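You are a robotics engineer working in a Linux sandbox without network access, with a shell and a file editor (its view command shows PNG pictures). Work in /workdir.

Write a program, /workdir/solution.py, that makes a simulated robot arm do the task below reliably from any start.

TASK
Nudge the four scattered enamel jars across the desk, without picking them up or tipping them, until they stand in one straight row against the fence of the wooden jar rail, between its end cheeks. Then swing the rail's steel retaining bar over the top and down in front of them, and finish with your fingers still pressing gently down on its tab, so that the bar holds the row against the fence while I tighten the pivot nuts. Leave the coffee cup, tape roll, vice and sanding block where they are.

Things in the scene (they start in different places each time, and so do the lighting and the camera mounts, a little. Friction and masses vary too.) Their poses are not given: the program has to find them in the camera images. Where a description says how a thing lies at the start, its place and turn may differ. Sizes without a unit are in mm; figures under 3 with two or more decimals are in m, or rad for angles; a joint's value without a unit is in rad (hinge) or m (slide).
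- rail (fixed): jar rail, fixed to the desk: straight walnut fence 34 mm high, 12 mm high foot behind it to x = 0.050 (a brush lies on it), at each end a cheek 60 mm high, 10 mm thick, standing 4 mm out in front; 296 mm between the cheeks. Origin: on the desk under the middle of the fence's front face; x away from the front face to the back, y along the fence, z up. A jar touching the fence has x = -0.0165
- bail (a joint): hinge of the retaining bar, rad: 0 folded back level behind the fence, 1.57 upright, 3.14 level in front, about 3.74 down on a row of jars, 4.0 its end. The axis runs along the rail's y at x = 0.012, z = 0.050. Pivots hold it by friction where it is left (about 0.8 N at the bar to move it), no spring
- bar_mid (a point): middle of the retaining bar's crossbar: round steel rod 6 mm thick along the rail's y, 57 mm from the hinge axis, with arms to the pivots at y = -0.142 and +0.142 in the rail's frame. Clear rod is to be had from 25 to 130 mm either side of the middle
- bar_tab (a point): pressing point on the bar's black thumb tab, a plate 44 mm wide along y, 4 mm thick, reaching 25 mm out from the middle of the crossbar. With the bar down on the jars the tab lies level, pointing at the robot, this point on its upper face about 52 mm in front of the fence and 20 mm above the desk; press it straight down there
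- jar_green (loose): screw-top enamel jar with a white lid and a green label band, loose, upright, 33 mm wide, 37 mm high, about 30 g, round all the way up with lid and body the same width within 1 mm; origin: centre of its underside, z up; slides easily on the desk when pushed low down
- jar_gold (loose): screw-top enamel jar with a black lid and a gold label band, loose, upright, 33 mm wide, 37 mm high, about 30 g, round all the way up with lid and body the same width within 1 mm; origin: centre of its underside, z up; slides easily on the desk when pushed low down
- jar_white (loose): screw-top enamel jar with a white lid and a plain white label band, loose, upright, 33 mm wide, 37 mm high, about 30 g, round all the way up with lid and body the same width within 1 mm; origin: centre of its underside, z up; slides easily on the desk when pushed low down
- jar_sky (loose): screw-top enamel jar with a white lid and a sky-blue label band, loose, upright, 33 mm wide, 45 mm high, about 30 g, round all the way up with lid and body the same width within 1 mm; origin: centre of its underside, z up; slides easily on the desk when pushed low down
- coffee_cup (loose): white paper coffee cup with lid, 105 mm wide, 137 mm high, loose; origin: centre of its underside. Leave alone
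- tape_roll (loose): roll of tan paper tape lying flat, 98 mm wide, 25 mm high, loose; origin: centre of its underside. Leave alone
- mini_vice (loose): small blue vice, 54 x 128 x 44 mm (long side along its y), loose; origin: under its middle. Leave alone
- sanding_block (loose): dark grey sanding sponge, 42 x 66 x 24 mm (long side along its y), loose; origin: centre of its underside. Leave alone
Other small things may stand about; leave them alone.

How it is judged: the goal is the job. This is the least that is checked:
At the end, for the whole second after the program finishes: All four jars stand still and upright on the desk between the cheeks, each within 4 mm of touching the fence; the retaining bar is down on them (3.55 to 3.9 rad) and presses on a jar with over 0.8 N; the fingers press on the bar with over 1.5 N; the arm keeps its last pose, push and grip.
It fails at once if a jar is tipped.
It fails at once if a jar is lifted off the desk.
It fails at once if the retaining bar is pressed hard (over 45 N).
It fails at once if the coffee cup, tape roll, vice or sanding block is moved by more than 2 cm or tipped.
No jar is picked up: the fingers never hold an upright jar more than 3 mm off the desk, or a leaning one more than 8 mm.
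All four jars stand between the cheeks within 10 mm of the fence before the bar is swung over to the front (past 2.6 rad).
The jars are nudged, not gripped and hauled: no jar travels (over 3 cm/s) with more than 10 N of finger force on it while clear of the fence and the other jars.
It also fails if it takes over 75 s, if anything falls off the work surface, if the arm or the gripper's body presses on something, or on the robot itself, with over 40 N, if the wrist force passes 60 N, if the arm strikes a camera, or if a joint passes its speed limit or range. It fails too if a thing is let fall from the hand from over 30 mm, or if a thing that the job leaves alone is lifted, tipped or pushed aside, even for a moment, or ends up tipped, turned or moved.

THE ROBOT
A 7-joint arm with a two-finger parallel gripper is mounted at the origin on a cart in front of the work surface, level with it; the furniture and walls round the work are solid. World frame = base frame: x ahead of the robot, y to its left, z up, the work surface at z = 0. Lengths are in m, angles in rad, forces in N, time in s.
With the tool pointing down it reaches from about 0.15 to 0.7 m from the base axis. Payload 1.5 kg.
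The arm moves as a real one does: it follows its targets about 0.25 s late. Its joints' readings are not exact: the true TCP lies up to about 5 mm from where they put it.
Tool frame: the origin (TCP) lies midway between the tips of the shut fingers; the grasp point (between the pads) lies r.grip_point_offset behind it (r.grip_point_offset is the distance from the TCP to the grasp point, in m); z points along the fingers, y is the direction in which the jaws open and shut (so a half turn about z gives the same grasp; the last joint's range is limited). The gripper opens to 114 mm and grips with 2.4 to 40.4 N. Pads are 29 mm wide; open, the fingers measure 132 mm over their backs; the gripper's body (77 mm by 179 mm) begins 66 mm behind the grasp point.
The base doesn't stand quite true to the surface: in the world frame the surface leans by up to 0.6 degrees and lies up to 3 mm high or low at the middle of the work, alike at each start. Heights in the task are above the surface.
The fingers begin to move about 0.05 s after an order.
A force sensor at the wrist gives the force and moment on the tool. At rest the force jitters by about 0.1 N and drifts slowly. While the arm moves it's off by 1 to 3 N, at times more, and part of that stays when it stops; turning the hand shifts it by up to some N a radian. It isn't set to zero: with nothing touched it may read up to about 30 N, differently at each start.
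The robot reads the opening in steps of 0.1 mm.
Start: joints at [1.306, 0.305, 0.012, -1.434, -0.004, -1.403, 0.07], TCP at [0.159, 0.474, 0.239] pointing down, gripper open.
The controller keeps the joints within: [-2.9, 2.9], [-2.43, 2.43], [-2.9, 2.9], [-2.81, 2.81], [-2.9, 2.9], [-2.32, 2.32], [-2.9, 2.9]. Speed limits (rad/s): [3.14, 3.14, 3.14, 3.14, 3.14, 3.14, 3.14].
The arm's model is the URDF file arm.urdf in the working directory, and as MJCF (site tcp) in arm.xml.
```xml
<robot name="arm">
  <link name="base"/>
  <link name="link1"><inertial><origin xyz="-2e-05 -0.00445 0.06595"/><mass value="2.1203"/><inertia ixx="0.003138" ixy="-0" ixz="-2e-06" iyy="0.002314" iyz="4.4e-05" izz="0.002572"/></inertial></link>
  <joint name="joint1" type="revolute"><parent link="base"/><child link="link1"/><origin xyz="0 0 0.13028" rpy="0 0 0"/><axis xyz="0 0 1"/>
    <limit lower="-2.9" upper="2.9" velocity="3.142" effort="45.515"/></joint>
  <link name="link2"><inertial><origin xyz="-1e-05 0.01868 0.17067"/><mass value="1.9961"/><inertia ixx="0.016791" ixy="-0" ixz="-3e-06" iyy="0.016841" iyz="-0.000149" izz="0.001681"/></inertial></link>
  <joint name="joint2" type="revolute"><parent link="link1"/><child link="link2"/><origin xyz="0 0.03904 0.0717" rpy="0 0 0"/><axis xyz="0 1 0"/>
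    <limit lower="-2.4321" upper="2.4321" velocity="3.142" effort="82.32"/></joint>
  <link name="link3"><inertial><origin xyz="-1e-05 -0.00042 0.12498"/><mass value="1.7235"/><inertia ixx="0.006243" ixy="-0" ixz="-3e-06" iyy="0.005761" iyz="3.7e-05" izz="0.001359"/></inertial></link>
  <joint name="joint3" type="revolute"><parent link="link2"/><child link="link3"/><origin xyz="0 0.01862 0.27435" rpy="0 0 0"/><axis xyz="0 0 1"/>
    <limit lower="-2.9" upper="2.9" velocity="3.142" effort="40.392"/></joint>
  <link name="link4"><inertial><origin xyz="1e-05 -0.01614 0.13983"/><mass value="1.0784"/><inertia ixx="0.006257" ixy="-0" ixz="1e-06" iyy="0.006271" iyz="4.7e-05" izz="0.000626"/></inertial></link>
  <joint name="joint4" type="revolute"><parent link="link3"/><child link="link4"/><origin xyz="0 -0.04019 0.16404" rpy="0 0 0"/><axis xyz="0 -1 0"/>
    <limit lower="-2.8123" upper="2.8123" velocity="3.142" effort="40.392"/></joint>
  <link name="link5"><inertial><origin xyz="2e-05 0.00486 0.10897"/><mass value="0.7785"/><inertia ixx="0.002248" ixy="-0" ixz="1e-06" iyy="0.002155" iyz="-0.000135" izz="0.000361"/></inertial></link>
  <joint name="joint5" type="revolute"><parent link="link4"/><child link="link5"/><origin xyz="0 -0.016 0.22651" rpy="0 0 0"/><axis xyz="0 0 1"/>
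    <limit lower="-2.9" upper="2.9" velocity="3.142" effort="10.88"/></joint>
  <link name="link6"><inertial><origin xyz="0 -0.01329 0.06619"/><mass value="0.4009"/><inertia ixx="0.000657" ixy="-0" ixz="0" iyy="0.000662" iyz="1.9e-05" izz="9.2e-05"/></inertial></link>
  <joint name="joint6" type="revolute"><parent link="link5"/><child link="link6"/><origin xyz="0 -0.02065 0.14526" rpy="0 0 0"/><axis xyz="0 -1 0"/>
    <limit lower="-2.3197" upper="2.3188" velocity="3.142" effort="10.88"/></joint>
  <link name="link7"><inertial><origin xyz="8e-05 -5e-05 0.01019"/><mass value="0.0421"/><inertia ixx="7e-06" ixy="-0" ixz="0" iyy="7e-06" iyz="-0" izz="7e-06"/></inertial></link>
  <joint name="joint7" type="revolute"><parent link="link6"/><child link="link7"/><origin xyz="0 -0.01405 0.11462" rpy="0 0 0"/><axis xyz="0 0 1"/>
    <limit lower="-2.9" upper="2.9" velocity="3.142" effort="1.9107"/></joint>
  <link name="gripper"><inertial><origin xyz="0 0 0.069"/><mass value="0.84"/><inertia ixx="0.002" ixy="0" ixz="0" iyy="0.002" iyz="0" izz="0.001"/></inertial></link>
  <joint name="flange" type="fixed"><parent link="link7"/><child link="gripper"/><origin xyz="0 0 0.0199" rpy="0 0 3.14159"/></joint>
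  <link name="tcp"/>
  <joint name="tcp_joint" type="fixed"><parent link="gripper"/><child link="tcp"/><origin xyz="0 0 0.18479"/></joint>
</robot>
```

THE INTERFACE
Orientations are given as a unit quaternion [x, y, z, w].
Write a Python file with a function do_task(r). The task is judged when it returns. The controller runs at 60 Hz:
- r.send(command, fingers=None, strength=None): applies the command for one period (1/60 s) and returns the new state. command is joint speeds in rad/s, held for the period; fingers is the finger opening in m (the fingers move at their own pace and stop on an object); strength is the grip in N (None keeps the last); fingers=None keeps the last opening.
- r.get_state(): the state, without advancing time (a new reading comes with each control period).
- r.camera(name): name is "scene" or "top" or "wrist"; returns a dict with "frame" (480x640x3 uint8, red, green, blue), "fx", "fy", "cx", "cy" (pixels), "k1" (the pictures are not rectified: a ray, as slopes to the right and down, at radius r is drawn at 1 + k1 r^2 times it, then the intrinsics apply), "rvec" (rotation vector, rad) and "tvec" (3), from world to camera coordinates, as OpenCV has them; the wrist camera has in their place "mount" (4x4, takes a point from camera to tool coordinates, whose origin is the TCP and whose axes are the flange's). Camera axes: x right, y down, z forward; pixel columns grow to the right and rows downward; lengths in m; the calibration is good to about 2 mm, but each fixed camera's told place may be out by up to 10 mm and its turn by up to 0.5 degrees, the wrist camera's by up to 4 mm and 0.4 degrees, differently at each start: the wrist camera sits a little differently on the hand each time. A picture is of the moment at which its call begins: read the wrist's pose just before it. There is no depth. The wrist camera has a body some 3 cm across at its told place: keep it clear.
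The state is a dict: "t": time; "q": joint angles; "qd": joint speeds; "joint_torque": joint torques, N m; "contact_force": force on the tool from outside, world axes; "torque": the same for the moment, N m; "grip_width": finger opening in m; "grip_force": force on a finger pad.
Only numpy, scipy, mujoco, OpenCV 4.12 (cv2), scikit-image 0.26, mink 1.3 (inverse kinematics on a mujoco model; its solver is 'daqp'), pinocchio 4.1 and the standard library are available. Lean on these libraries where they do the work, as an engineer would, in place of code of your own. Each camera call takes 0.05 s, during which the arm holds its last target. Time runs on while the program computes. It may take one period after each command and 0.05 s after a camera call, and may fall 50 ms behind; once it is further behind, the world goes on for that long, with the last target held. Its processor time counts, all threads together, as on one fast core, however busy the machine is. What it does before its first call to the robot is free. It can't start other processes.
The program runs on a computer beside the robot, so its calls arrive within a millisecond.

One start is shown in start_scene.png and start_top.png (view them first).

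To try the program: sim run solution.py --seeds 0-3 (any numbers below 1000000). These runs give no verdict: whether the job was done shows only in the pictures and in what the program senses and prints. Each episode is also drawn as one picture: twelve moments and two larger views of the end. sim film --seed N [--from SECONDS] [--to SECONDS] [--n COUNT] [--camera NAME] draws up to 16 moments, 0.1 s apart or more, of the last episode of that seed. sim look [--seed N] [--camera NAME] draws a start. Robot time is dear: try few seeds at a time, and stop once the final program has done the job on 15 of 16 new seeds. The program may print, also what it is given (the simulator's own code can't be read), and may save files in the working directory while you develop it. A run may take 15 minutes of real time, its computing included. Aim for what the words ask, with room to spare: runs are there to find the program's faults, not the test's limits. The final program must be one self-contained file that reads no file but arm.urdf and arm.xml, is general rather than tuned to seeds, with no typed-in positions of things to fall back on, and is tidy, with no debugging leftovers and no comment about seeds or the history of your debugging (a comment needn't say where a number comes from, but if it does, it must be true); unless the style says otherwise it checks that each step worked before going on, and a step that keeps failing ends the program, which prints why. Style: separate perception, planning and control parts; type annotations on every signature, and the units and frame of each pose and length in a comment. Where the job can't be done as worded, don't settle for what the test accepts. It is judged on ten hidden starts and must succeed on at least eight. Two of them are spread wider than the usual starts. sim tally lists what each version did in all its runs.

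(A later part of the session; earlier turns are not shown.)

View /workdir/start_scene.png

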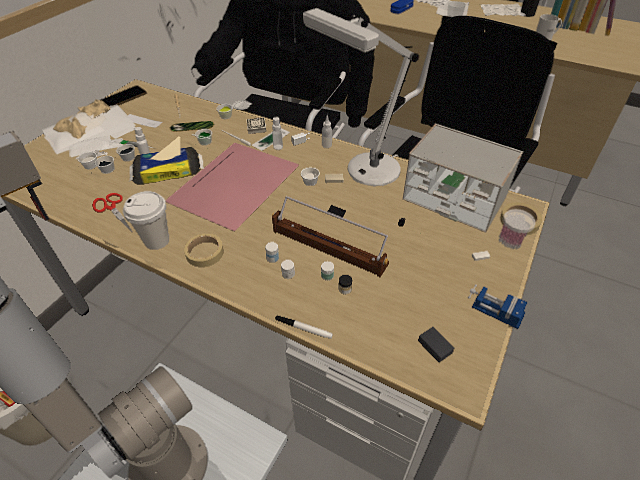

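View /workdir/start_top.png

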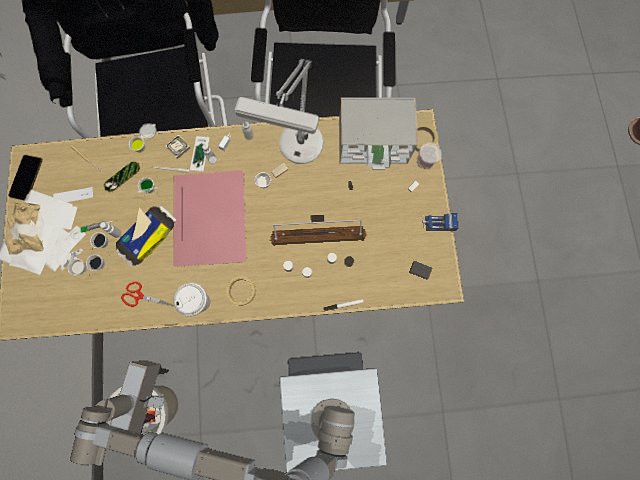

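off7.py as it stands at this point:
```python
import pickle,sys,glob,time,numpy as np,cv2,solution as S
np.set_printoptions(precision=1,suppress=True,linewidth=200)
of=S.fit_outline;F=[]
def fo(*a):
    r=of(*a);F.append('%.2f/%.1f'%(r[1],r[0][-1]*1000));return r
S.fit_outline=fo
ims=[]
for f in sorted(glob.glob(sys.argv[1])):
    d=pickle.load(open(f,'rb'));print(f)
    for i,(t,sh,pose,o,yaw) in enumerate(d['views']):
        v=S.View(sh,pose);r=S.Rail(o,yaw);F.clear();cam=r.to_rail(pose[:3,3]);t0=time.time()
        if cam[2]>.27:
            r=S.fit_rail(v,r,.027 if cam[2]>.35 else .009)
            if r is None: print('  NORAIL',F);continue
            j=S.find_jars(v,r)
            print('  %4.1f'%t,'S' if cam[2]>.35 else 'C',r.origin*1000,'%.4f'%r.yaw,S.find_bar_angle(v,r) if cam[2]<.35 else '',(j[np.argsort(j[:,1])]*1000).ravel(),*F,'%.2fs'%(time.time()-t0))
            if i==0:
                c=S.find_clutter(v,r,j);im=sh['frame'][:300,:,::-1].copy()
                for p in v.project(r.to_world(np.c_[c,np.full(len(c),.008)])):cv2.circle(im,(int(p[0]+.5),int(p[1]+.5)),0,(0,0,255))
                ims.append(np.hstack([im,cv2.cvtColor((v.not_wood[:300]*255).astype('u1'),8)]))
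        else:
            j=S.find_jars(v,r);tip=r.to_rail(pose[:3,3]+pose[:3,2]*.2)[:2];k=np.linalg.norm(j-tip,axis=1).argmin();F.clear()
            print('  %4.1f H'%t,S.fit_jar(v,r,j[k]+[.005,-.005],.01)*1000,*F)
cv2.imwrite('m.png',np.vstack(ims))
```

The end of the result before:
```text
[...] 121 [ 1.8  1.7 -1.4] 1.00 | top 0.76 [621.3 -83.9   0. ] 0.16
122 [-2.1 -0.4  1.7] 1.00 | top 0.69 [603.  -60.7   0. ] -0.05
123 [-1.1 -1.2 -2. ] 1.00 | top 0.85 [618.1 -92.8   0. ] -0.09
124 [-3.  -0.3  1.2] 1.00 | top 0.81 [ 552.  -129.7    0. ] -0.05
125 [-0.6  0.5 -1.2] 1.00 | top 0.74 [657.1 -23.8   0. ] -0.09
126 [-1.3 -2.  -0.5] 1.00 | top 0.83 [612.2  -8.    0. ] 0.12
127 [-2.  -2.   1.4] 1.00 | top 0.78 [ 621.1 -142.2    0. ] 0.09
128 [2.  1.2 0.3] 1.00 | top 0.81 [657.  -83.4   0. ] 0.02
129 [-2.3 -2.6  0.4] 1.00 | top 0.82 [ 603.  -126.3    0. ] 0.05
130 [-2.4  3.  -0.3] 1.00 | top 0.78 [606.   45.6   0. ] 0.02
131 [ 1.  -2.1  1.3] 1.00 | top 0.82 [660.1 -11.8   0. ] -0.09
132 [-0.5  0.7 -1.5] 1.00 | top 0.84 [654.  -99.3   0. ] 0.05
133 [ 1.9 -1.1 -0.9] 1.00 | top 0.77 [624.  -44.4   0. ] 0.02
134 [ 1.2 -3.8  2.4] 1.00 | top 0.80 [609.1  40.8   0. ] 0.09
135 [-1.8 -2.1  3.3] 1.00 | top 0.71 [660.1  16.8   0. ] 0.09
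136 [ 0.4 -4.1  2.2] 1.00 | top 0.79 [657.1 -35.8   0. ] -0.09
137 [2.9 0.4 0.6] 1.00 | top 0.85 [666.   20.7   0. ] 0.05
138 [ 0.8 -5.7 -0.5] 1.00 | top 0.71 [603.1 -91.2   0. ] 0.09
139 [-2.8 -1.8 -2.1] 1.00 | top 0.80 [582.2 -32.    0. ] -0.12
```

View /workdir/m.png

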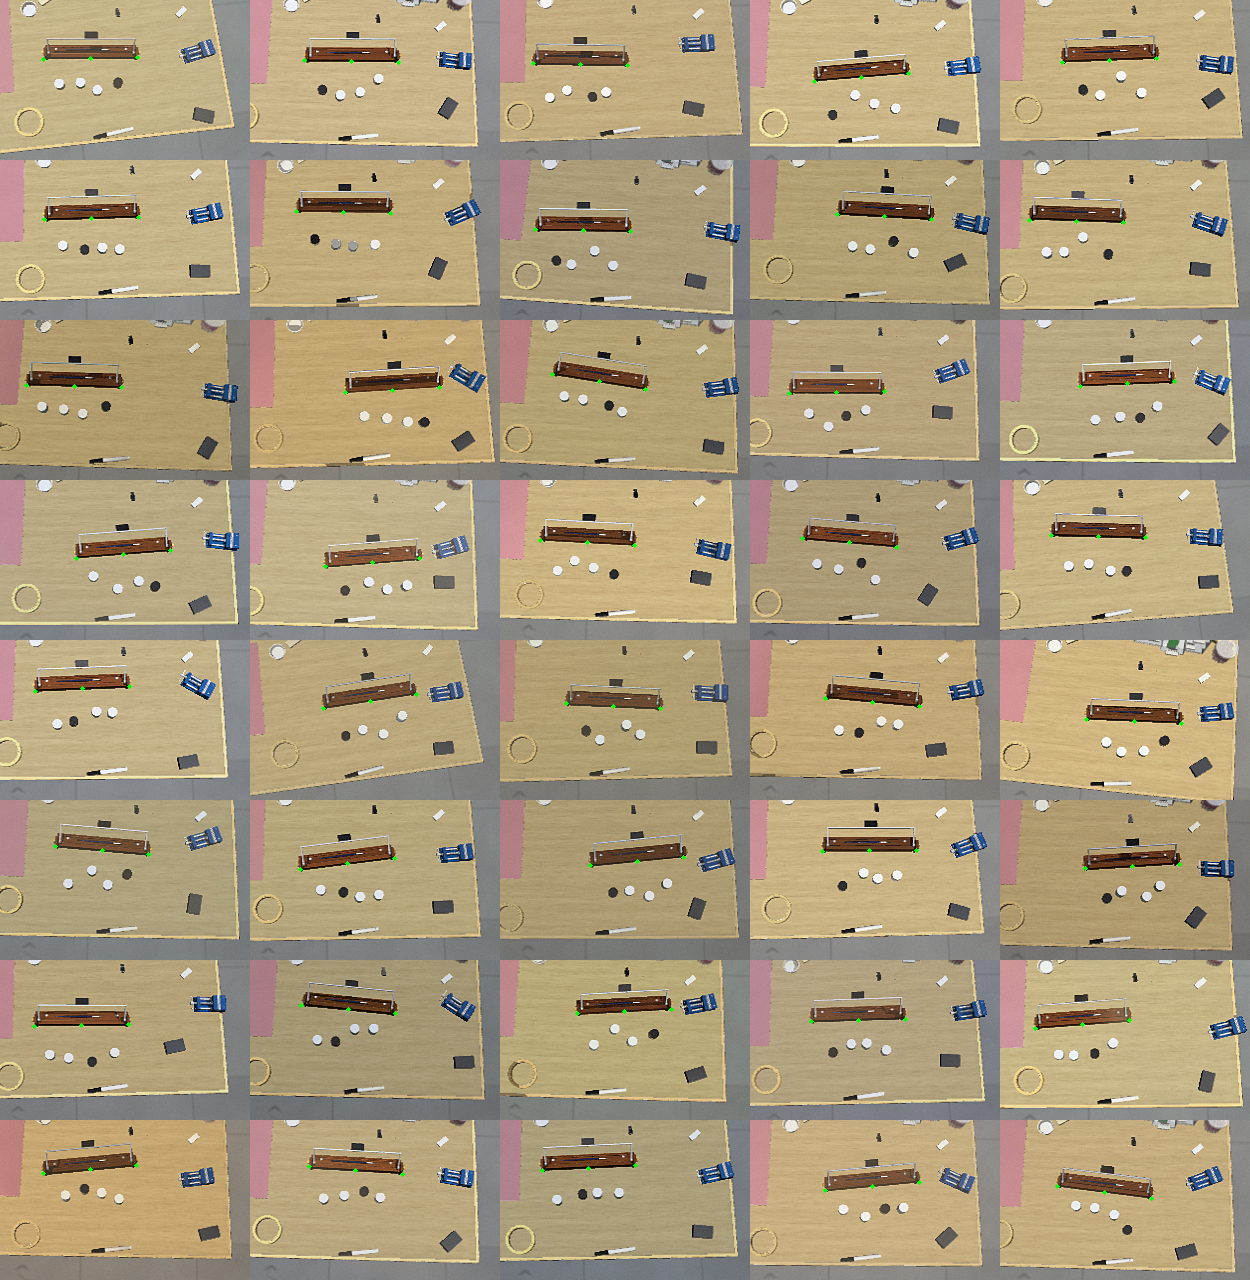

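```bash
cd /workdir; cat > force1.txt <<'E'
_pp=plan_pushes;_c=[0]
def plan_pushes(j,c,b):
    _c[0]+=1
    k=j[:,0].argmin();yy=np.arange(-.065,.065,.003)+j[k,1]
    if _c[0]==1:c=np.r_[c,np.c_[yy*0+j[k,0]-.03,yy]]
    return _pp(j,c,b)
E
cat > force2.txt <<'E'
_pp=plan_pushes;_c=[0]
def plan_pushes(j,c,b):
    _c[0]+=1
    if _c[0]>1:return _pp(j,c,b)
    o=np.argsort(j[:,1]);print(np.round(j[o]*1000))
    k=o[0];P=[Push(k,j[k],np.array([-.0165,-.111]))]
    k=o[1];P+=[Push(k,j[k],np.array([-.024,-.064]))]
    k=o[2];P+=[Push(k,j[k],np.array([-.0165,-.012]))]
    k=o[3];P+=[Push(k,j[k],np.array([-.0165,.04]))]
    return P
E
cat solution.py wrap.txt force1.txt > dev1.py; cat solution.py wrap.txt force2.txt > dev2.py; sim run dev1.py --seeds 103; sim run dev2.py --seeds 101
```

```text
seed 103: ran (60.27 s, 0.32 s of it while the program computed)
  peaks (forces smoothed over 0.04 s; joint_speed as a share of its limit): {'wrist_N': 6.16, 'joint_speed': 0.65}
  printed:
    shift [ 2.4 -0.9  0.8]
    t3.3 survey [574.2 -77.5  -1.8] 0.0923 293
    t5.3 closeup [ 5.74e+02 -7.71e+01 -1.00e-01] 0.0922
      t10.8 creep True [-41.  -32.2   9. ]
    t11.8 nudge True [-96. -33.] [-16. -33.]
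      t17.6 creep True [ -40.8 -102.2    9.1]
    t18.8 nudge True [-119. -103.] [ -16. -103.]
      t23.6 creep True [-41.1  28.    8.9]
    t24.8 nudge True [-62.  28.] [-16.  28.]
    t30.5 nudge True [-122.  108.] [-122.  178.]
      t38.2 creep True [-35.7 114.2   9. ]
    t39.3 nudge True [-122.  178.] [-16.  99.]
    t40.9 closeup [ 5.74e+02 -7.71e+01  2.00e-01] 0.0906
    Jars in a row; gaps to the fence [-0.2 -0.3  0.6 -0.1] mm.
    t50.1 closeup [ 5.74e+02 -7.71e+01  2.00e-01] 0.0909
    Bar swung from 0.89 to 2.73 rad.
      t57.8 creep True [-55.5  -0.3  20.9]
    Holding the tab down with 6.1 N, 20.5 mm above the desk.
    data/r_012_0770.pkl
seed 103 drawn, picture: /workdir/pics/film_18_103.png
1 run
seed 101: ran (58.91 s, 0.19 s of it while the program computed)
  peaks (forces smoothed over 0.04 s; joint_speed as a share of its limit): {'wrist_N': 6.04, 'joint_speed': 0.53}
  printed:
    shift [2.3 0.2 1.7]
    t3.2 survey [624.1 -41.1  -1.6] 0.034 0
    t5.0 closeup [ 6.238e+02 -4.130e+01  1.000e-01] 0.0314
    [[ -66.  -88.]
     [-111.  -25.]
     [-122.   43.]
     [-103.  102.]]
      t9.9 creep True [ -38.8 -100.2    8.7]
    t11.0 nudge True [-66. -88.] [ -16. -111.]
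    t16.6 nudge True [-111.  -25.] [-24. -64.]
      t22.8 creep True [-38.1  -2.4   8.5]
    t23.9 nudge True [-122.   43.] [-16. -12.]
      t30.0 creep True [-36.   55.7   8.7]
    t31.1 nudge True [-103.  102.] [-16.  40.]
    t32.6 closeup [ 6.237e+02 -4.130e+01  3.000e-01] 0.0323
      t36.6 creep True [-40.8 -63.1   9.1]
    t37.7 nudge True [-26. -63.] [-16. -63.]
    t38.9 closeup [ 6.239e+02 -4.130e+01  1.000e-01] 0.0317
    Jars in a row; gaps to the fence [0.1 0.4 0.1 0.2] mm.
    t48.5 closeup [ 6.238e+02 -4.130e+01  2.000e-01] 0.0329
    Bar swung from 0.56 to 2.70 rad.
      t56.4 creep True [-55.3   0.5  20.4]
    Holding the tab down with 5.9 N, 19.8 mm above the desk.
    data/r_013_0413.pkl
seed 101 drawn, picture: /workdir/pics/film_19_101.png
1 run
```

```bash
cd /workdir; python off7.py 'data/r_01[23]*' | grep ' C '; sim film --seed 103 --from 26 --to 41 --n 12 --camera wrist
```

View /workdir/pics/part_2_103.png

```bash
cd /workdir; cat solution.py; awk 'length>100{print FILENAME": "FNR}' solution.py
```

```text
   5.3 C [574.  -77.1  -0.1] 0.0922 0.8899999999999996 [-64.2  28.7] 1.00/0.4 1.00/-0.3 0.05s
  40.9 C [574.  -77.1   0.2] 0.0906 0.8899999999999996 [ -16.4 -102.3  -16.2  -31.9  -17.1   28.7  -16.3   98.5] 0.97/0.5 0.85/-2.0 0.83/-1.0 0.88/-0.2 0.83/-2.2 0.07s
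  50.1 C [574.  -77.1   0.2] 0.0909 2.7299999999999986 [ -16.4 -102.2  -16.2  -31.9  -17.1   28.8  -16.3   98.5] 0.97/0.6 0.88/-2.0 0.90/-0.9 0.83/-0.2 0.83/-2.1 0.07s
   5.0 C [623.8 -41.3   0.1] 0.0314 0.5599999999999997 [-65.1 -88.1] 1.00/0.4 0.94/-1.5 0.05s
  32.6 C [623.7 -41.3   0.3] 0.0323 0.5499999999999997 [ -16.6 -110.1  -26.   -62.7  -16.7  -12.8  -16.3   41.3] 0.99/0.5 0.94/-1.6 0.96/-0.1 1.00/-1.1 0.90/-1.5 0.06s
  38.9 C [623.9 -41.3   0.1] 0.0317 0.5599999999999997 [ -16.7 -110.1  -16.6  -61.8  -16.9  -12.7  -16.6   41.5] 0.99/0.5 0.88/-1.6 0.98/-0.1 0.94/-1.1 0.90/-1.5 0.06s
  48.5 C [623.8 -41.3   0.2] 0.0329 2.6999999999999984 [ -16.7 -110.1  -16.5  -61.8  -16.8  -12.8  -16.4   41.4] 0.99/0.7 0.94/-1.5 0.98/-0.0 0.90/-1.1 0.90/-1.5 0.07s
picture: /workdir/pics/part_2_103.png
```

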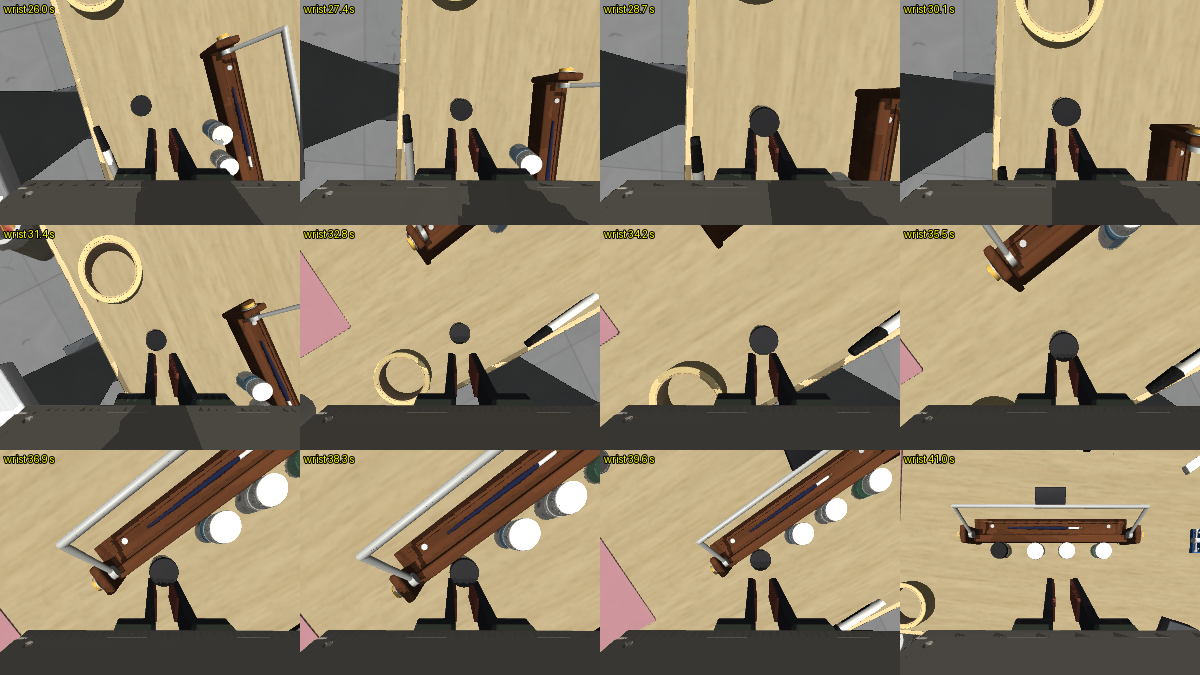

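```text
"""Nudge four jars into a row against the jar rail's fence, then close its bar and hold it down.

Lengths are in m, angles in rad, forces in N and times in s. The frames are:
  world  the arm's base: x ahead, y left, z up.
  rail   on the desk under the middle of the fence's front face: x to the back, y along it, z up.
  tool   at the TCP: z along the fingers, y along the jaws' travel, x towards the wrist camera.
"""
from __future__ import annotations

from dataclasses import dataclass
from functools import cached_property
from typing import Any, Callable

import cv2
import mink
import mujoco
import numpy as np
from scipy.ndimage import gaussian_filter1d
from scipy.optimize import least_squares
from scipy.spatial.transform import Rotation, Slerp

Array = np.ndarray

# The jars (m). Their height is midway between the two sizes.
JAR_COUNT = 4
JAR_RADIUS = 0.0165
JAR_HEIGHT = 0.041

# The rail and its bar (m, rail frame).
CHEEK_INNER, CHEEK_OUTER, CHEEK_FRONT, CHEEK_TOP = 0.148, 0.158, -0.004, 0.060
ROUNDING = 0.003  # the rail's edges are rounded: its outline lies about this far below its tops
FOOT_BACK, FOOT_TOP = 0.050, 0.012
HINGE = np.array([0.012, 0.0, 0.050])
BAR_RADIUS, BAR_HALF_LENGTH, ROD_WIDTH = 0.057, 0.142, 0.006
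TAB_LENGTH, TAB_HALF_WIDTH, TAB_HALF_THICKNESS = 0.025, 0.022, 0.002
BAR_DOWN = 3.74  # rad, hinge angle with the bar on the jars and its tab level

# The fingers (m, tool frame).
TIP_HALF_WIDTH, TIP_THICKNESS = 0.013, 0.0084
FINGER_TAPER = 0.04  # thickness gained per length from the tip
NOTCH = 0.018  # opening at which the pads' front edges cradle a jar without gripping it
NOTCH_REACH = 0.025  # from the TCP to the axis of a jar in the notch
BODY_HALF_LENGTH = 0.0895  # of the gripper's body, along the jaws' travel
STANDOFF = 0.008  # gap left between notch and jar while the fingers come down


class StepFailed(Exception):
    """A step did not work; the message says why."""


@dataclass(frozen=True)
class Rail:
    """Pose of the rail frame in the world frame."""

    origin: Array  # m
    yaw: float  # rad, about z

    def turn(self, vectors: Array) -> Array:
        """Rail-frame directions (..., 3) in world axes."""
        c, s = np.cos(self.yaw), np.sin(self.yaw)
        return np.asarray(vectors) @ np.array([[c, s, 0.0], [-s, c, 0.0], [0.0, 0.0, 1.0]])

    def to_world(self, points: Array) -> Array:
        """Rail-frame points (..., 3; m) in the world frame."""
        return self.origin + self.turn(points)

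    def to_rail(self, points: Array) -> Array:
        """World points (..., 3; m) in the rail frame."""
        return (points - self.origin) @ self.turn(np.eye(3)).T


def hinge_direction(angle: float) -> Array:
    """Unit vector (rail frame) from the hinge axis to the crossbar at a hinge angle (rad)."""
    return np.array([np.cos(angle), 0.0, np.sin(angle)])


def crossbar_point(angle: float, y: float = 0.0) -> Array:
    """Point (m, rail frame) on the crossbar's axis, y (m) from its middle."""
    return HINGE + BAR_RADIUS * hinge_direction(angle) + [0.0, y, 0.0]


def tab_point(angle: float, out: float, y: float = 0.0) -> Array:
    """Point (m, rail frame) in the tab's mid-plane, `out` (m) from the crossbar's axis."""
    return crossbar_point(angle, y) + out * hinge_direction(angle - BAR_DOWN + np.pi)


# ----------------------------------------------------------------------------------------------
# Perception
# ----------------------------------------------------------------------------------------------

CLEAR_ROWS = 266  # wrist picture rows above the fingertips
Outline = Callable[[Array], "tuple[Array, Array]"]  # parameters -> points (m), outward directions


@dataclass(frozen=True)
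class View:
    """A picture with its calibration; `pose` (4x4, m) takes camera points to the view's frame."""

    shot: dict[str, Any]
    pose: Array

    def project(self, points: Array) -> Array:
        """Pixels (..., 2) at which points (..., 3; m, the view's frame) are drawn."""
        local = (points - self.pose[:3, 3]) @ self.pose[:3, :3]
        slopes = local[..., :2] / local[..., 2:]
        radius2 = np.minimum((slopes**2).sum(-1, keepdims=True), 3.0)
        slopes = slopes * (1 + self.shot["k1"] * radius2)
        return slopes * [self.shot["fx"], self.shot["fy"]] + [self.shot["cx"], self.shot["cy"]]

    @cached_property
    def log_colour(self) -> Array:
        """Logarithm of red, green and blue: differences in it depend little on the lighting."""
        return np.log(self.shot["frame"].astype(np.float32) + 6.0)

    @cached_property
    def brightness(self) -> Array:
        """The green channel, 0 to 1."""
        return self.shot["frame"][..., 1].astype(np.float32) / 255.0

    @cached_property
    def colour_against_desk(self) -> Array:
        """Log colour less that of the desk, which fills most of the middle of a wrist picture."""
        middle = self.log_colour[:CLEAR_ROWS:4, 120:520:4]
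        return self.log_colour - np.median(middle.reshape(-1, 3), axis=0)

    @cached_property
    def blackness(self) -> Array:
        """1 on things much darker than the desk, 0 on the desk and on the reddish walnut."""
        red, green, _ = cv2.split(self.colour_against_desk)
        redness = cv2.GaussianBlur(red - green, (0, 0), 0.8)
        return np.clip((0.85 - np.exp(green)) / 0.35, 0, 1) * np.clip((0.16 - redness) / 0.1, 0, 1)

    @cached_property
    def not_wood(self) -> Array:
        """0 on the yellow desk and the walnut, 1 on white, black, steel, green and blue things."""
        red, _, blue = cv2.split(self.colour_against_desk)
        return np.maximum(np.clip((blue - red) / 0.3, 0, 1), self.blackness)


def fixed_view(shot: dict[str, Any]) -> View:
    """World-frame view of a fixed camera."""
    to_camera = np.eye(4)
    to_camera[:3, :3] = Rotation.from_rotvec(np.ravel(shot["rvec"])).as_matrix()
    to_camera[:3, 3] = np.ravel(shot["tvec"])
    return View(shot, np.linalg.inv(to_camera))


def sample(image: Array, pixels: Array) -> Array:
    """Image values at pixels (rows, columns, 2), interpolated."""
    return cv2.remap(image, pixels.astype(np.float32), None, cv2.INTER_LINEAR,
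                     borderMode=cv2.BORDER_REPLICATE)


def plane_grid(xs: Array, ys: Array, z: float) -> Array:
    """Points (len(xs), len(ys), 3; m) of a level grid."""
    return np.stack(np.meshgrid(xs, ys, [z], indexing="ij"), -1)[:, :, 0]


def shift_grid(x: float, y: float, z: float, step: float) -> Array:
    """All shifts (n, 3; m) on a grid that reaches x, y and z (m) either way."""
    axes = [step * np.arange(-round(size / step), round(size / step) + 1) for size in (x, y, z)]
    return np.stack(np.meshgrid(*axes), -1).reshape(-1, 3)


def best_shift(view: View, image: Array, points: Array, probes: Array,
               shifts: Array) -> tuple[float, Array]:
    """Score and shift (m) at which `image` rises most evenly across an outline.

    `probes` (m) lead from the outline's points to just outside it.
    """
    outside, inside = (sample(image, view.project(points + side * probes + shifts[:, None]))
                       for side in (1, -1))
    scores = np.minimum(outside - inside, 0.5).mean(1)
    return float(scores.max()), shifts[scores.argmax()]


def fit_outline(view: View, image: Array, outline: Outline, guess: Array,
                min_rise: float) -> tuple[Array, float]:
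    """Refine an outline's parameters on nearby edges where `image` rises by `min_rise` per pixel.

    Returns the parameters and the share of the outline that lies on such an edge.
    """
    params, share = np.array(guess, float), 0.0
    for reach in (4, 3, 2):  # pixels searched either side of the outline
        points, outward = outline(params)
        pixels = view.project(points)
        normals = view.project(points + 1e-4 * outward) - pixels
        normals /= np.linalg.norm(normals, axis=1, keepdims=True)
        steps = np.arange(-reach - 2, reach + 2.01, 0.25)
        profiles = sample(image, pixels[:, None] + steps[:, None] * normals[:, None])
        rise = 4 * gaussian_filter1d(profiles, 3.0, axis=1, order=1)[:, 8:-8]
        found = rise.max(1) > min_rise
        if found.sum() < 2 * len(params):
            return params, 0.0
        edges = pixels + steps[8:-8][rise.argmax(1), None] * normals

        def misses(trial: Array) -> Array:
            return ((view.project(outline(trial)[0]) - edges) * normals).sum(1)[found]

        params = least_squares(misses, params, loss="soft_l1", f_scale=0.3, x_scale=1e-3,
                               max_nfev=15).x
        share = float((np.abs(misses(params)) < 1.2).sum() / len(points))
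    return params, share


def calibrate_mount(shot: dict[str, Any], opening: float) -> Array:
    """Camera-to-tool transform (4x4, m), shifted so that the open fingertips lie where seen."""
    back = opening / 2 + TIP_THICKNESS
    tips = [([TIP_HALF_WIDTH, side * (back - inset), 0.0], [1.0, 0.0, 0.0])
            for side in (-1, 1) for inset in np.linspace(0.0015, 0.0045, 6)]
    backs = [([TIP_HALF_WIDTH, side * (back + FINGER_TAPER * up), -up], [0.0, side, 0.0])
             for side in (-1, 1) for up in np.linspace(0.005, 0.020, 8)]
    points, outward = np.array(tips + backs).transpose(1, 0, 2)
    view = View(shot, np.array(shot["mount"], float))
    _, guess = best_shift(view, view.log_colour[..., 1].copy(), points, 0.0008 * outward,
                          shift_grid(0.008, 0.008, 0.008, 0.001))

    def outline(shift: Array) -> tuple[Array, Array]:
        return points + shift, outward

    shift, share = fit_outline(view, view.brightness, outline, guess, 0.01)
    if share < 0.6:
        raise StepFailed("the wrist camera does not show the fingertips where they should be")
    mount = view.pose.copy()
    mount[:3, 3] -= shift
    return mount


def find_rail(view: View) -> Rail:
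    """Rough rail pose (world) from above: the best rail-sized walnut strip within reach."""
    cell = 0.003
    grid = plane_grid(np.arange(0.25, 0.85, cell), np.arange(-0.5, 0.5, cell), 0.025)
    colour = sample(view.log_colour, view.project(grid))
    colour -= np.median(colour.reshape(-1, 3), axis=0)
    walnut = ((colour[..., 0] - colour[..., 1] > 0.12) & (colour[..., 1] < -0.25)).astype(np.float32)
    x, y, _ = np.moveaxis(plane_grid(*[np.arange(-60, 61) * cell] * 2, 0.0), -1, 0)
    candidates = []
    for yaw in np.radians(np.arange(-45, 46, 2)):
        across = np.abs(x * np.cos(yaw) + y * np.sin(yaw))
        along = np.abs(y * np.cos(yaw) - x * np.sin(yaw))
        inside = (across < FOOT_BACK / 2) & (along < CHEEK_OUTER)
        around = (across < FOOT_BACK / 2 + 0.018) & (along < CHEEK_OUTER + 0.018) & ~inside
        score = cv2.filter2D(walnut, -1, inside / inside.sum() - around / around.sum())
        _, best, _, (column, row) = cv2.minMaxLoc(score)
        candidates.append((best, yaw, row, column))
    best, yaw, row, column = max(candidates)
    if best < 0.35:
        raise StepFailed("the top camera does not show the rail")
    middle = Rail(grid[row, column] * [1, 1, 0], float(yaw))
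    return Rail(middle.to_world([-FOOT_BACK / 2, 0.0, 0.0]), float(yaw))


def fit_rail(view: View, guess: Rail, reach: float) -> Rail | None:
    """Rail pose (world) within `reach` (m) of `guess`, from its outline; None if it is not there.

    The rail's known length fixes its distance from the camera, and so the desk's height.
    """
    ys = np.linspace(-0.135, 0.135, 20)
    front = [([0.0, y, ROUNDING / 2], [-1.0, 0.0, 0.0]) for y in ys]
    back = [([FOOT_BACK, y, FOOT_TOP - ROUNDING], [1.0, 0.0, 0.0]) for y in ys]
    beside_nuts = np.r_[np.linspace(0.0, 0.003, 4), np.linspace(0.019, 0.024, 10)]
    ends = [([x, side * CHEEK_OUTER, CHEEK_TOP - ROUNDING], [0.0, side, 0.0])
            for side in (-1, 1) for x in beside_nuts]
    points, outward = np.array(front + back + ends).transpose(1, 0, 2)

    def outline(params: Array) -> tuple[Array, Array]:
        """Parameters: origin (m), yaw (rad), and how far (m) the long edges appear set in."""
        rail = Rail(params[:3], params[3])
        return rail.to_world(points - params[4] * outward * [1, 0, 0]), rail.turn(outward)

    image, starts = view.log_colour[..., 1].copy(), []
    for yaw in guess.yaw + np.arange(-2 * reach, 2.01 * reach, 0.012):
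        world, directions = outline(np.r_[guess.origin, yaw, 0.0])
        score, shift = best_shift(view, image, world, 0.003 * directions,
                                  shift_grid(reach, reach, 0.0, 0.002))
        starts.append((score, *(guess.origin + shift), yaw, 0.0))
    params, share = fit_outline(view, view.brightness, outline, np.array(max(starts)[1:]), 0.015)
    if share < 0.65 or abs(params[2]) > 0.015 or abs(params[4]) > 0.003:
        return None
    return Rail(params[:3], float(params[3]))


def jar_outline(view: View, rail: Rail, place: Array) -> tuple[Array, Array]:
    """Silhouette (m, world) and its outward directions for a jar at `place` (m, rail xy)."""
    angles = np.linspace(0, 2 * np.pi, 48, endpoint=False)
    outward = np.c_[np.cos(angles), np.sin(angles), np.zeros_like(angles)]
    points = rail.to_world(np.r_[place, 0.0]) + JAR_RADIUS * outward
    faces_away = ((points - view.pose[:3, 3]) * outward).sum(1) > 0
    points[faces_away, 2] += JAR_HEIGHT
    return points, outward


def fit_jar(view: View, rail: Rail, guess: Array, reach: float) -> Array | None:
    """Place (m, rail xy) of the jar within `reach` (m) of `guess`, or None if none is there."""
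    points, outward = jar_outline(view, rail, guess)
    _, shift = best_shift(view, -view.not_wood, points, 0.0025 * outward,
                          shift_grid(reach, reach, 0.0, 0.001))

    def outline(params: Array) -> tuple[Array, Array]:
        """Parameters: shift in world xy and change of radius (m)."""
        return points + np.r_[params[:2], 0.0] + params[2] * outward, outward

    params, share = fit_outline(view, -view.not_wood, outline, shift, 0.06)
    if share < 0.55 or abs(params[2]) > 0.0035:
        return None
    return rail.to_rail(rail.to_world(np.r_[guess, 0.0]) + np.r_[params[:2], 0.0])[:2]


def find_jars(view: View, rail: Rail) -> Array:
    """Places (n, 2; m, rail xy) of up to four jars in front of the fence, by their round lids."""
    cell = 0.0015
    grid = plane_grid(np.arange(-0.28, 0.015, cell), np.arange(-0.25, 0.25, cell), JAR_HEIGHT)
    pixels = view.project(rail.to_world(grid))
    radius = np.hypot(*np.mgrid[-18:19, -18:19]) * cell
    lid, ring = radius < JAR_RADIUS, (radius > JAR_RADIUS + 0.001) & (radius < JAR_RADIUS + 0.008)
    score = cv2.filter2D(sample(view.not_wood, pixels), -1, lid / lid.sum() - ring / ring.sum())
    score[(pixels[..., 1] > CLEAR_ROWS) | (grid[..., 0] > -0.010)] = 0.0
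    jars = []
    while len(jars) < JAR_COUNT:
        _, best, _, (column, row) = cv2.minMaxLoc(score)
        if best < 0.25:
            break
        cv2.circle(score, (column, row), int(1.7 * JAR_RADIUS / cell), 0.0, -1)
< truncated lines 324-496 >
...imit(model)]
        self.state = robot.get_state()
        self.forces = [np.array(self.state["contact_force"])]
        self.zero = self.forces[0]
        self.opening = float(self.state["grip_width"])
        self.strength = 10.0
        self.synchronise()

    def tool_pose(self) -> Array:
        """Measured tool-to-world transform (4x4, m)."""
        self.reading.update(np.array(self.state["q"]))
        return self.reading.get_transform_frame_to_world("tcp", "site").as_matrix()

    def synchronise(self) -> None:
        """Take the readings of the resting arm as its target, which removes any standing offset."""
        self.target.update(np.array(self.state["q"]))
        pose = self.tool_pose()
        self.position, self.rotation = pose[:3, 3], pose[:3, :3]

    def force(self, periods: int = 3) -> Array:
        """Contact force (N) since the last tare, averaged over the last few periods."""
        return np.mean(self.forces[-periods:], axis=0) - self.zero

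    def tare(self) -> None:
        self.zero = np.mean(self.forces[-8:], axis=0)

    def step(self, position: Array, rotation: Array | None = None) -> None:
        """Aim the TCP at a pose for one period."""
        self.position = np.array(position, float)
        self.rotation = self.rotation if rotation is None else rotation
        self.tcp_task.set_target(mink.SE3.from_rotation_and_translation(
            mink.SO3.from_matrix(self.rotation), self.position))
        speeds = mink.solve_ik(self.target, [self.tcp_task, self.elbow_task], PERIOD, "daqp",
                               damping=1e-6, limits=self.limits)
        speeds /= max(1.0, np.abs(speeds).max() / MAX_JOINT_SPEED)
        self.target.integrate_inplace(speeds, PERIOD)
        self.state = self.robot.send(speeds, fingers=self.opening, strength=self.strength)
        self.forces.append(np.array(self.state["contact_force"]))

    def check_for_bump(self) -> None:
        """On a collision, take the load off and give up."""
        force = self.force()
        if np.linalg.norm(force) > BUMP_FORCE:
            self.step(self.tool_pose()[:3, 3] + 0.003 * force / np.linalg.norm(force))
            self.hold(0.4)
            raise StepFailed(f"the hand ran into something ({np.linalg.norm(force):.0f} N)")

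    def hold(self, duration: float) -> None:
        for _ in range(round(duration / PERIOD)):
            self.step(self.position)

    def settle(self) -> None:
        """Wait, touching nothing, until the arm has caught up; then tare the force sensor."""
        self.hold(0.3)
        for _ in range(20):
            before = self.tool_pose()
            self.hold(0.05)
            change = self.tool_pose() - before
            if np.linalg.norm(change[:3, 3]) < 2e-4 and np.abs(change[:3, :3]).max() < 2e-3:
                break
        self.tare()

    def move(self, position: Array, rotation: Array | None = None, speed: float = 0.2) -> None:
        """Move smoothly in a straight line at a mean `speed` (m/s), watching for collisions."""
        start = self.position
        ends = Rotation.from_matrix([self.rotation, self.rotation if rotation is None else rotation])
        distance = np.linalg.norm(position - start)
        duration = max(distance / speed, np.sqrt(distance / 0.15),
                       (ends[1] * ends[0].inv()).magnitude() / 1.1, 0.1)
        shares = ease(duration)
        for share, turned in zip(shares, Slerp([0, 1], ends)(shares).as_matrix()):
            self.step(start + share * (position - start), turned)
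            self.check_for_bump()

    def creep_until_touch(self, direction: Array, distance: float, speed: float,
                          force: float) -> bool:
        """Creep along a unit direction until resisted with `force` (N); False if nothing is met."""
        for _ in range(round(distance / speed / PERIOD)):
            self.step(self.position + direction * speed * PERIOD)
            self.check_for_bump()
            if -self.force() @ direction > force:
                return True
        return False

    def press_down(self, least: float, most: float) -> bool:
        """Adjust the downward push until it has stayed within a range (N) for a second at rest."""
        rested = 0.0
        for _ in range(round(6.0 / PERIOD)):
            push = self.force(5)[2]
            speed = 0.002 * (float(push > most) - float(push < least))
            rested = 0.0 if speed else rested + PERIOD
            if rested > 1.0:
                return True
            self.step(self.position + [0.0, 0.0, speed * PERIOD])
            self.check_for_bump()
        return False

    def set_fingers(self, opening: float, strength: float = 10.0) -> None:
        """Order an opening (m) and grip (N); the fingers move during the following periods."""
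        self.opening, self.strength = opening, strength

    def wait_for_fingers(self) -> float:
        """Hold still until the fingers have stopped; returns their opening (m)."""
        self.hold(0.15)
        for _ in range(20):
            before = self.state["grip_width"]
            self.hold(0.1)
            if abs(self.state["grip_width"] - before) < 3e-4:
                break
        return float(self.state["grip_width"])

    def look(self, mount: Array) -> View:
        """World-frame wrist picture; `mount` (4x4, m) takes camera points to the tool frame."""
        self.state = self.robot.get_state()
        pose = self.tool_pose()
        return View(self.robot.camera("wrist"), pose @ mount)


def ease(duration: float) -> Array:
    """Shares from 0 to 1, one per period, that start and stop gently over `duration` (s)."""
    count = int(np.ceil(duration / PERIOD))
    return (1 - np.cos(np.pi * np.arange(1, count + 1) / count)) / 2


# ----------------------------------------------------------------------------------------------
# The task
# ----------------------------------------------------------------------------------------------

ATTEMPTS = 3
SURVEY_TCP = np.array([-0.22, -0.015, 0.25])  # m, rail frame: shows the desk before the rail
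CLOSE_UP_TCP = np.array([-0.065, -0.015, 0.125])  # m, rail frame: camera above the row
RETRY_SHIFTS = np.array([[0.0, 0.0, 0.0], [0.03, 0.04, 0.0], [-0.02, -0.04, 0.0]])  # m, rail frame
SURVEY_TILT, CLOSE_UP_TILT = 0.29, 0.22  # rad
PUSH_TILT = 0.14  # rad, so that only the very tips touch a jar
PUSH_HEIGHT, HOVER_HEIGHT = 0.0095, 0.070  # m, TCP above the desk
CREEP_ZONE = 0.005  # m before an expected contact
GRIP_Y, GRIP_DEPTH = -0.06, 0.012  # m: place along the crossbar, and fingertips past its axis
GRIP_TILT = 0.17  # rad, keeps the wrist back from what stands behind the rail
GRIP_FORCE = 4.0  # N, light enough for the rod to turn between the pads
ROD_OPENING = 0.026  # m
RELEASE_ANGLE = 2.75  # rad, at which the gripping fingers are still above the jars
TAB_TOLERANCE = 0.006  # m, about 0.1 rad of the bar
HOLD_FORCES = (3.5, 7.0)  # N, least and most push on the tab
UP = np.array([0.0, 0.0, 1.0])


class Job:
    """The steps of the task, each checked before the next."""

    def __init__(self, robot: Any) -> None:
        self.arm = Arm(robot)
        self.mount = calibrate_mount(robot.camera("wrist"), self.arm.opening)  # camera to tool
        self.rail = find_rail(fixed_view(robot.camera("top")))
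        self.clutter = np.zeros((0, 2))  # m, rail xy
        self.bar_angle = float("nan")  # rad, until the first close-up

    def run(self) -> None:
        self.line_up_jars()
        self.swing_bar_over()
        self.hold_bar_down()

    def look_from(self, tcp: Array, tilt: float, speed: float = 0.2) -> View:
        """Wrist picture with the TCP at a point (m, rail frame), facing the fence."""
        self.arm.move(self.rail.to_world(tcp), hand_rotation(self.rail.yaw, tilt), speed)
        self.arm.settle()
        self.arm.synchronise()
        return self.arm.look(self.mount)

    def close_up(self) -> View:
        """Picture from above the row, from which the rail's pose and the bar's angle are renewed."""
        for shift in RETRY_SHIFTS:
            view = self.look_from(CLOSE_UP_TCP + shift / 2, CLOSE_UP_TILT)
            rail = fit_rail(view, self.rail, 0.009)
            angle = None if rail is None else find_bar_angle(view, rail)
            if angle is not None:
                self.rail, self.bar_angle = rail, angle
                return view
        raise StepFailed("the wrist camera does not show the rail and its bar")

    def survey(self) -> Array:
        """Places (m, rail xy) of all jars; the clutter round them is noted as well."""
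        for shift in RETRY_SHIFTS:
            view = self.look_from(SURVEY_TCP + shift, SURVEY_TILT, 0.25)
            rail = fit_rail(view, self.rail, 0.027)
            jars = [] if rail is None else find_jars(view, rail)
            if len(jars) == JAR_COUNT:
                self.rail, self.clutter = rail, find_clutter(view, rail, jars)
                return jars
        raise StepFailed("the wrist camera does not show the rail and all four jars")

    def line_up_jars(self) -> None:
        """Nudge the jars until the camera shows all of them against the fence."""
        self.arm.set_fingers(NOTCH)
        jars = self.survey()
        self.close_up()
        for _ in range(ATTEMPTS):
            for push in plan_pushes(jars, self.clutter, crossbar_point(self.bar_angle)[0]):
                if not self.nudge(push):
                    break
            jars = find_jars(self.close_up(), self.rail)
            if len(jars) < JAR_COUNT:
                jars = self.survey()
                self.close_up()
            if all(is_seated(place) for place in jars):
                gaps = np.round(1000 * (-JAR_RADIUS - jars[:, 0]), 1)
                print(f"Jars in a row; gaps to the fence {gaps} mm.")
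                return
        raise StepFailed("the jars will not stand against the fence")

    def nudge(self, push: Push) -> bool:
        """Push a jar low down in the notch between the fingertips; False if it is not there."""
        arm, rail = self.arm, self.rail
        way = push.end - push.start
        heading = float(np.arctan2(way[1], way[0]))
        ahead = rail.turn([np.cos(heading), np.sin(heading), 0.0])

        def behind(place: Array, gap: float, height: float) -> Array:
            """TCP (m, world) with the notch `gap` short of a jar at `place` (m, rail xy)."""
            return rail.to_world(np.r_[place, height]) - (NOTCH_REACH + gap) * ahead

        arm.move(behind(push.start, STANDOFF, HOVER_HEIGHT),
                 hand_rotation(rail.yaw + heading, PUSH_TILT))
        arm.settle()
        start = fit_jar(arm.look(self.mount), rail, push.start, 0.010)
        if start is None:
            return False
        end = start + way * (push.end[0] - start[0]) / way[0] if push.ends_at_fence else push.end
        arm.move(behind(start, STANDOFF, PUSH_HEIGHT), speed=0.08)
        arm.hold(0.25)
        if push.ends_at_fence:
            arm.move(behind(end, CREEP_ZONE, PUSH_HEIGHT), speed=0.055)
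            arm.creep_until_touch(ahead, CREEP_ZONE + 0.008, 0.006, 2.0)
        else:
            arm.move(behind(end, 0.0, PUSH_HEIGHT), speed=0.055)
        arm.step(arm.position - 0.002 * ahead)
        arm.move(arm.position - 0.008 * ahead)
        arm.hold(0.1)
        arm.move(arm.position + (HOVER_HEIGHT - PUSH_HEIGHT) * UP)
        arm.hold(0.1)
        return True

    def swing_bar_over(self) -> None:
        """Carry the crossbar over the top until the camera shows it in front of the fence."""
        for _ in range(ATTEMPTS):
            before = self.bar_angle
            self.carry_bar(before)
            self.close_up()
            print(f"Bar swung from {before:.2f} to {self.bar_angle:.2f} rad.")
            if self.bar_angle > RELEASE_ANGLE - 0.35:
                return
        raise StepFailed("the retaining bar will not swing over")

    def carry_bar(self, angle: float) -> None:
        """Pinch the crossbar lightly at a hinge angle (rad), follow its arc and let go."""
        arm, rail = self.arm, self.rail

        rotation = hand_rotation(rail.yaw, GRIP_TILT, jaws_ahead=True)
        across, down = rotation[:, 1], rotation[:, 2]

        def pinch_at(hinge_angle: float) -> Array:
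            """TCP (m, world) with the crossbar between the pads."""
            return rail.to_world(crossbar_point(hinge_angle, GRIP_Y)) + GRIP_DEPTH * down

        arm.set_fingers(ROD_OPENING)
        arm.move(pinch_at(angle) - 0.045 * down, rotation)
        arm.hold(0.2)
        arm.move(pinch_at(angle), speed=0.06)
        arm.settle()
        arm.set_fingers(0.0, GRIP_FORCE)
        if arm.wait_for_fingers() > ROD_WIDTH / 2:
            give = 0.0  # m yielded to the bar where its arc is not quite the expected one
            for share in ease(1.3 * (RELEASE_ANGLE - angle)):
                strain = arm.force() @ across
                give += 0.001 * (strain - np.clip(strain, -2.0, 2.0)) * PERIOD
                arm.step(pinch_at(angle + share * (RELEASE_ANGLE - angle)) + give * across)
                arm.check_for_bump()
            arm.hold(0.3)
        arm.set_fingers(NOTCH, GRIP_FORCE)
        arm.wait_for_fingers()
        arm.move(arm.position - 0.06 * down)

    def hold_bar_down(self) -> None:
        """Press the tab until it rests, under a steady push, at the height it has on the jars."""
        arm = self.arm
        for _ in range(ATTEMPTS):
            steady = self.press_tab()
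            height = self.rail.to_rail(arm.tool_pose()[:3, 3])[2]
            outcome = f"{arm.force(15)[2]:.1f} N, {1000 * height:.1f} mm above the desk"
            if steady and abs(height - tab_press_point(BAR_DOWN)[2]) < TAB_TOLERANCE:
                print(f"Holding the tab down with {outcome}.")
                return
            arm.move(arm.position + (CLOSE_UP_TCP[2] - height) * UP)
            self.close_up()
        raise StepFailed(f"the bar does not come to rest on the jars ({outcome})")

    def press_tab(self) -> bool:
        """Follow the tab down its arc with the fingers shut; True if it ends in a steady push."""
        arm, rail = self.arm, self.rail
        last = BAR_DOWN - 0.12
        first = min(self.bar_angle - 0.15, RELEASE_ANGLE)
        arm.set_fingers(0.0, 20.0)
        arm.move(rail.to_world(tab_press_point(first)) + 0.012 * UP,
                 hand_rotation(rail.yaw, 0.0, jaws_ahead=True))
        arm.settle()
        arm.move(rail.to_world(tab_press_point(first)), speed=0.03)
        for share in ease(2.5 * (last - first)):
            arm.step(rail.to_world(tab_press_point(first + share * (last - first))))
            arm.check_for_bump()
        arm.hold(0.3)
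        return arm.creep_until_touch(-UP, 0.018, 0.004, 2.0) and arm.press_down(*HOLD_FORCES)


def do_task(r: Any) -> None:
    try:
        Job(r).run()
    except StepFailed as failure:
        print(f"Stopped: {failure}.")
solution.py: 235
solution.py: 561
solution.py: 665
```

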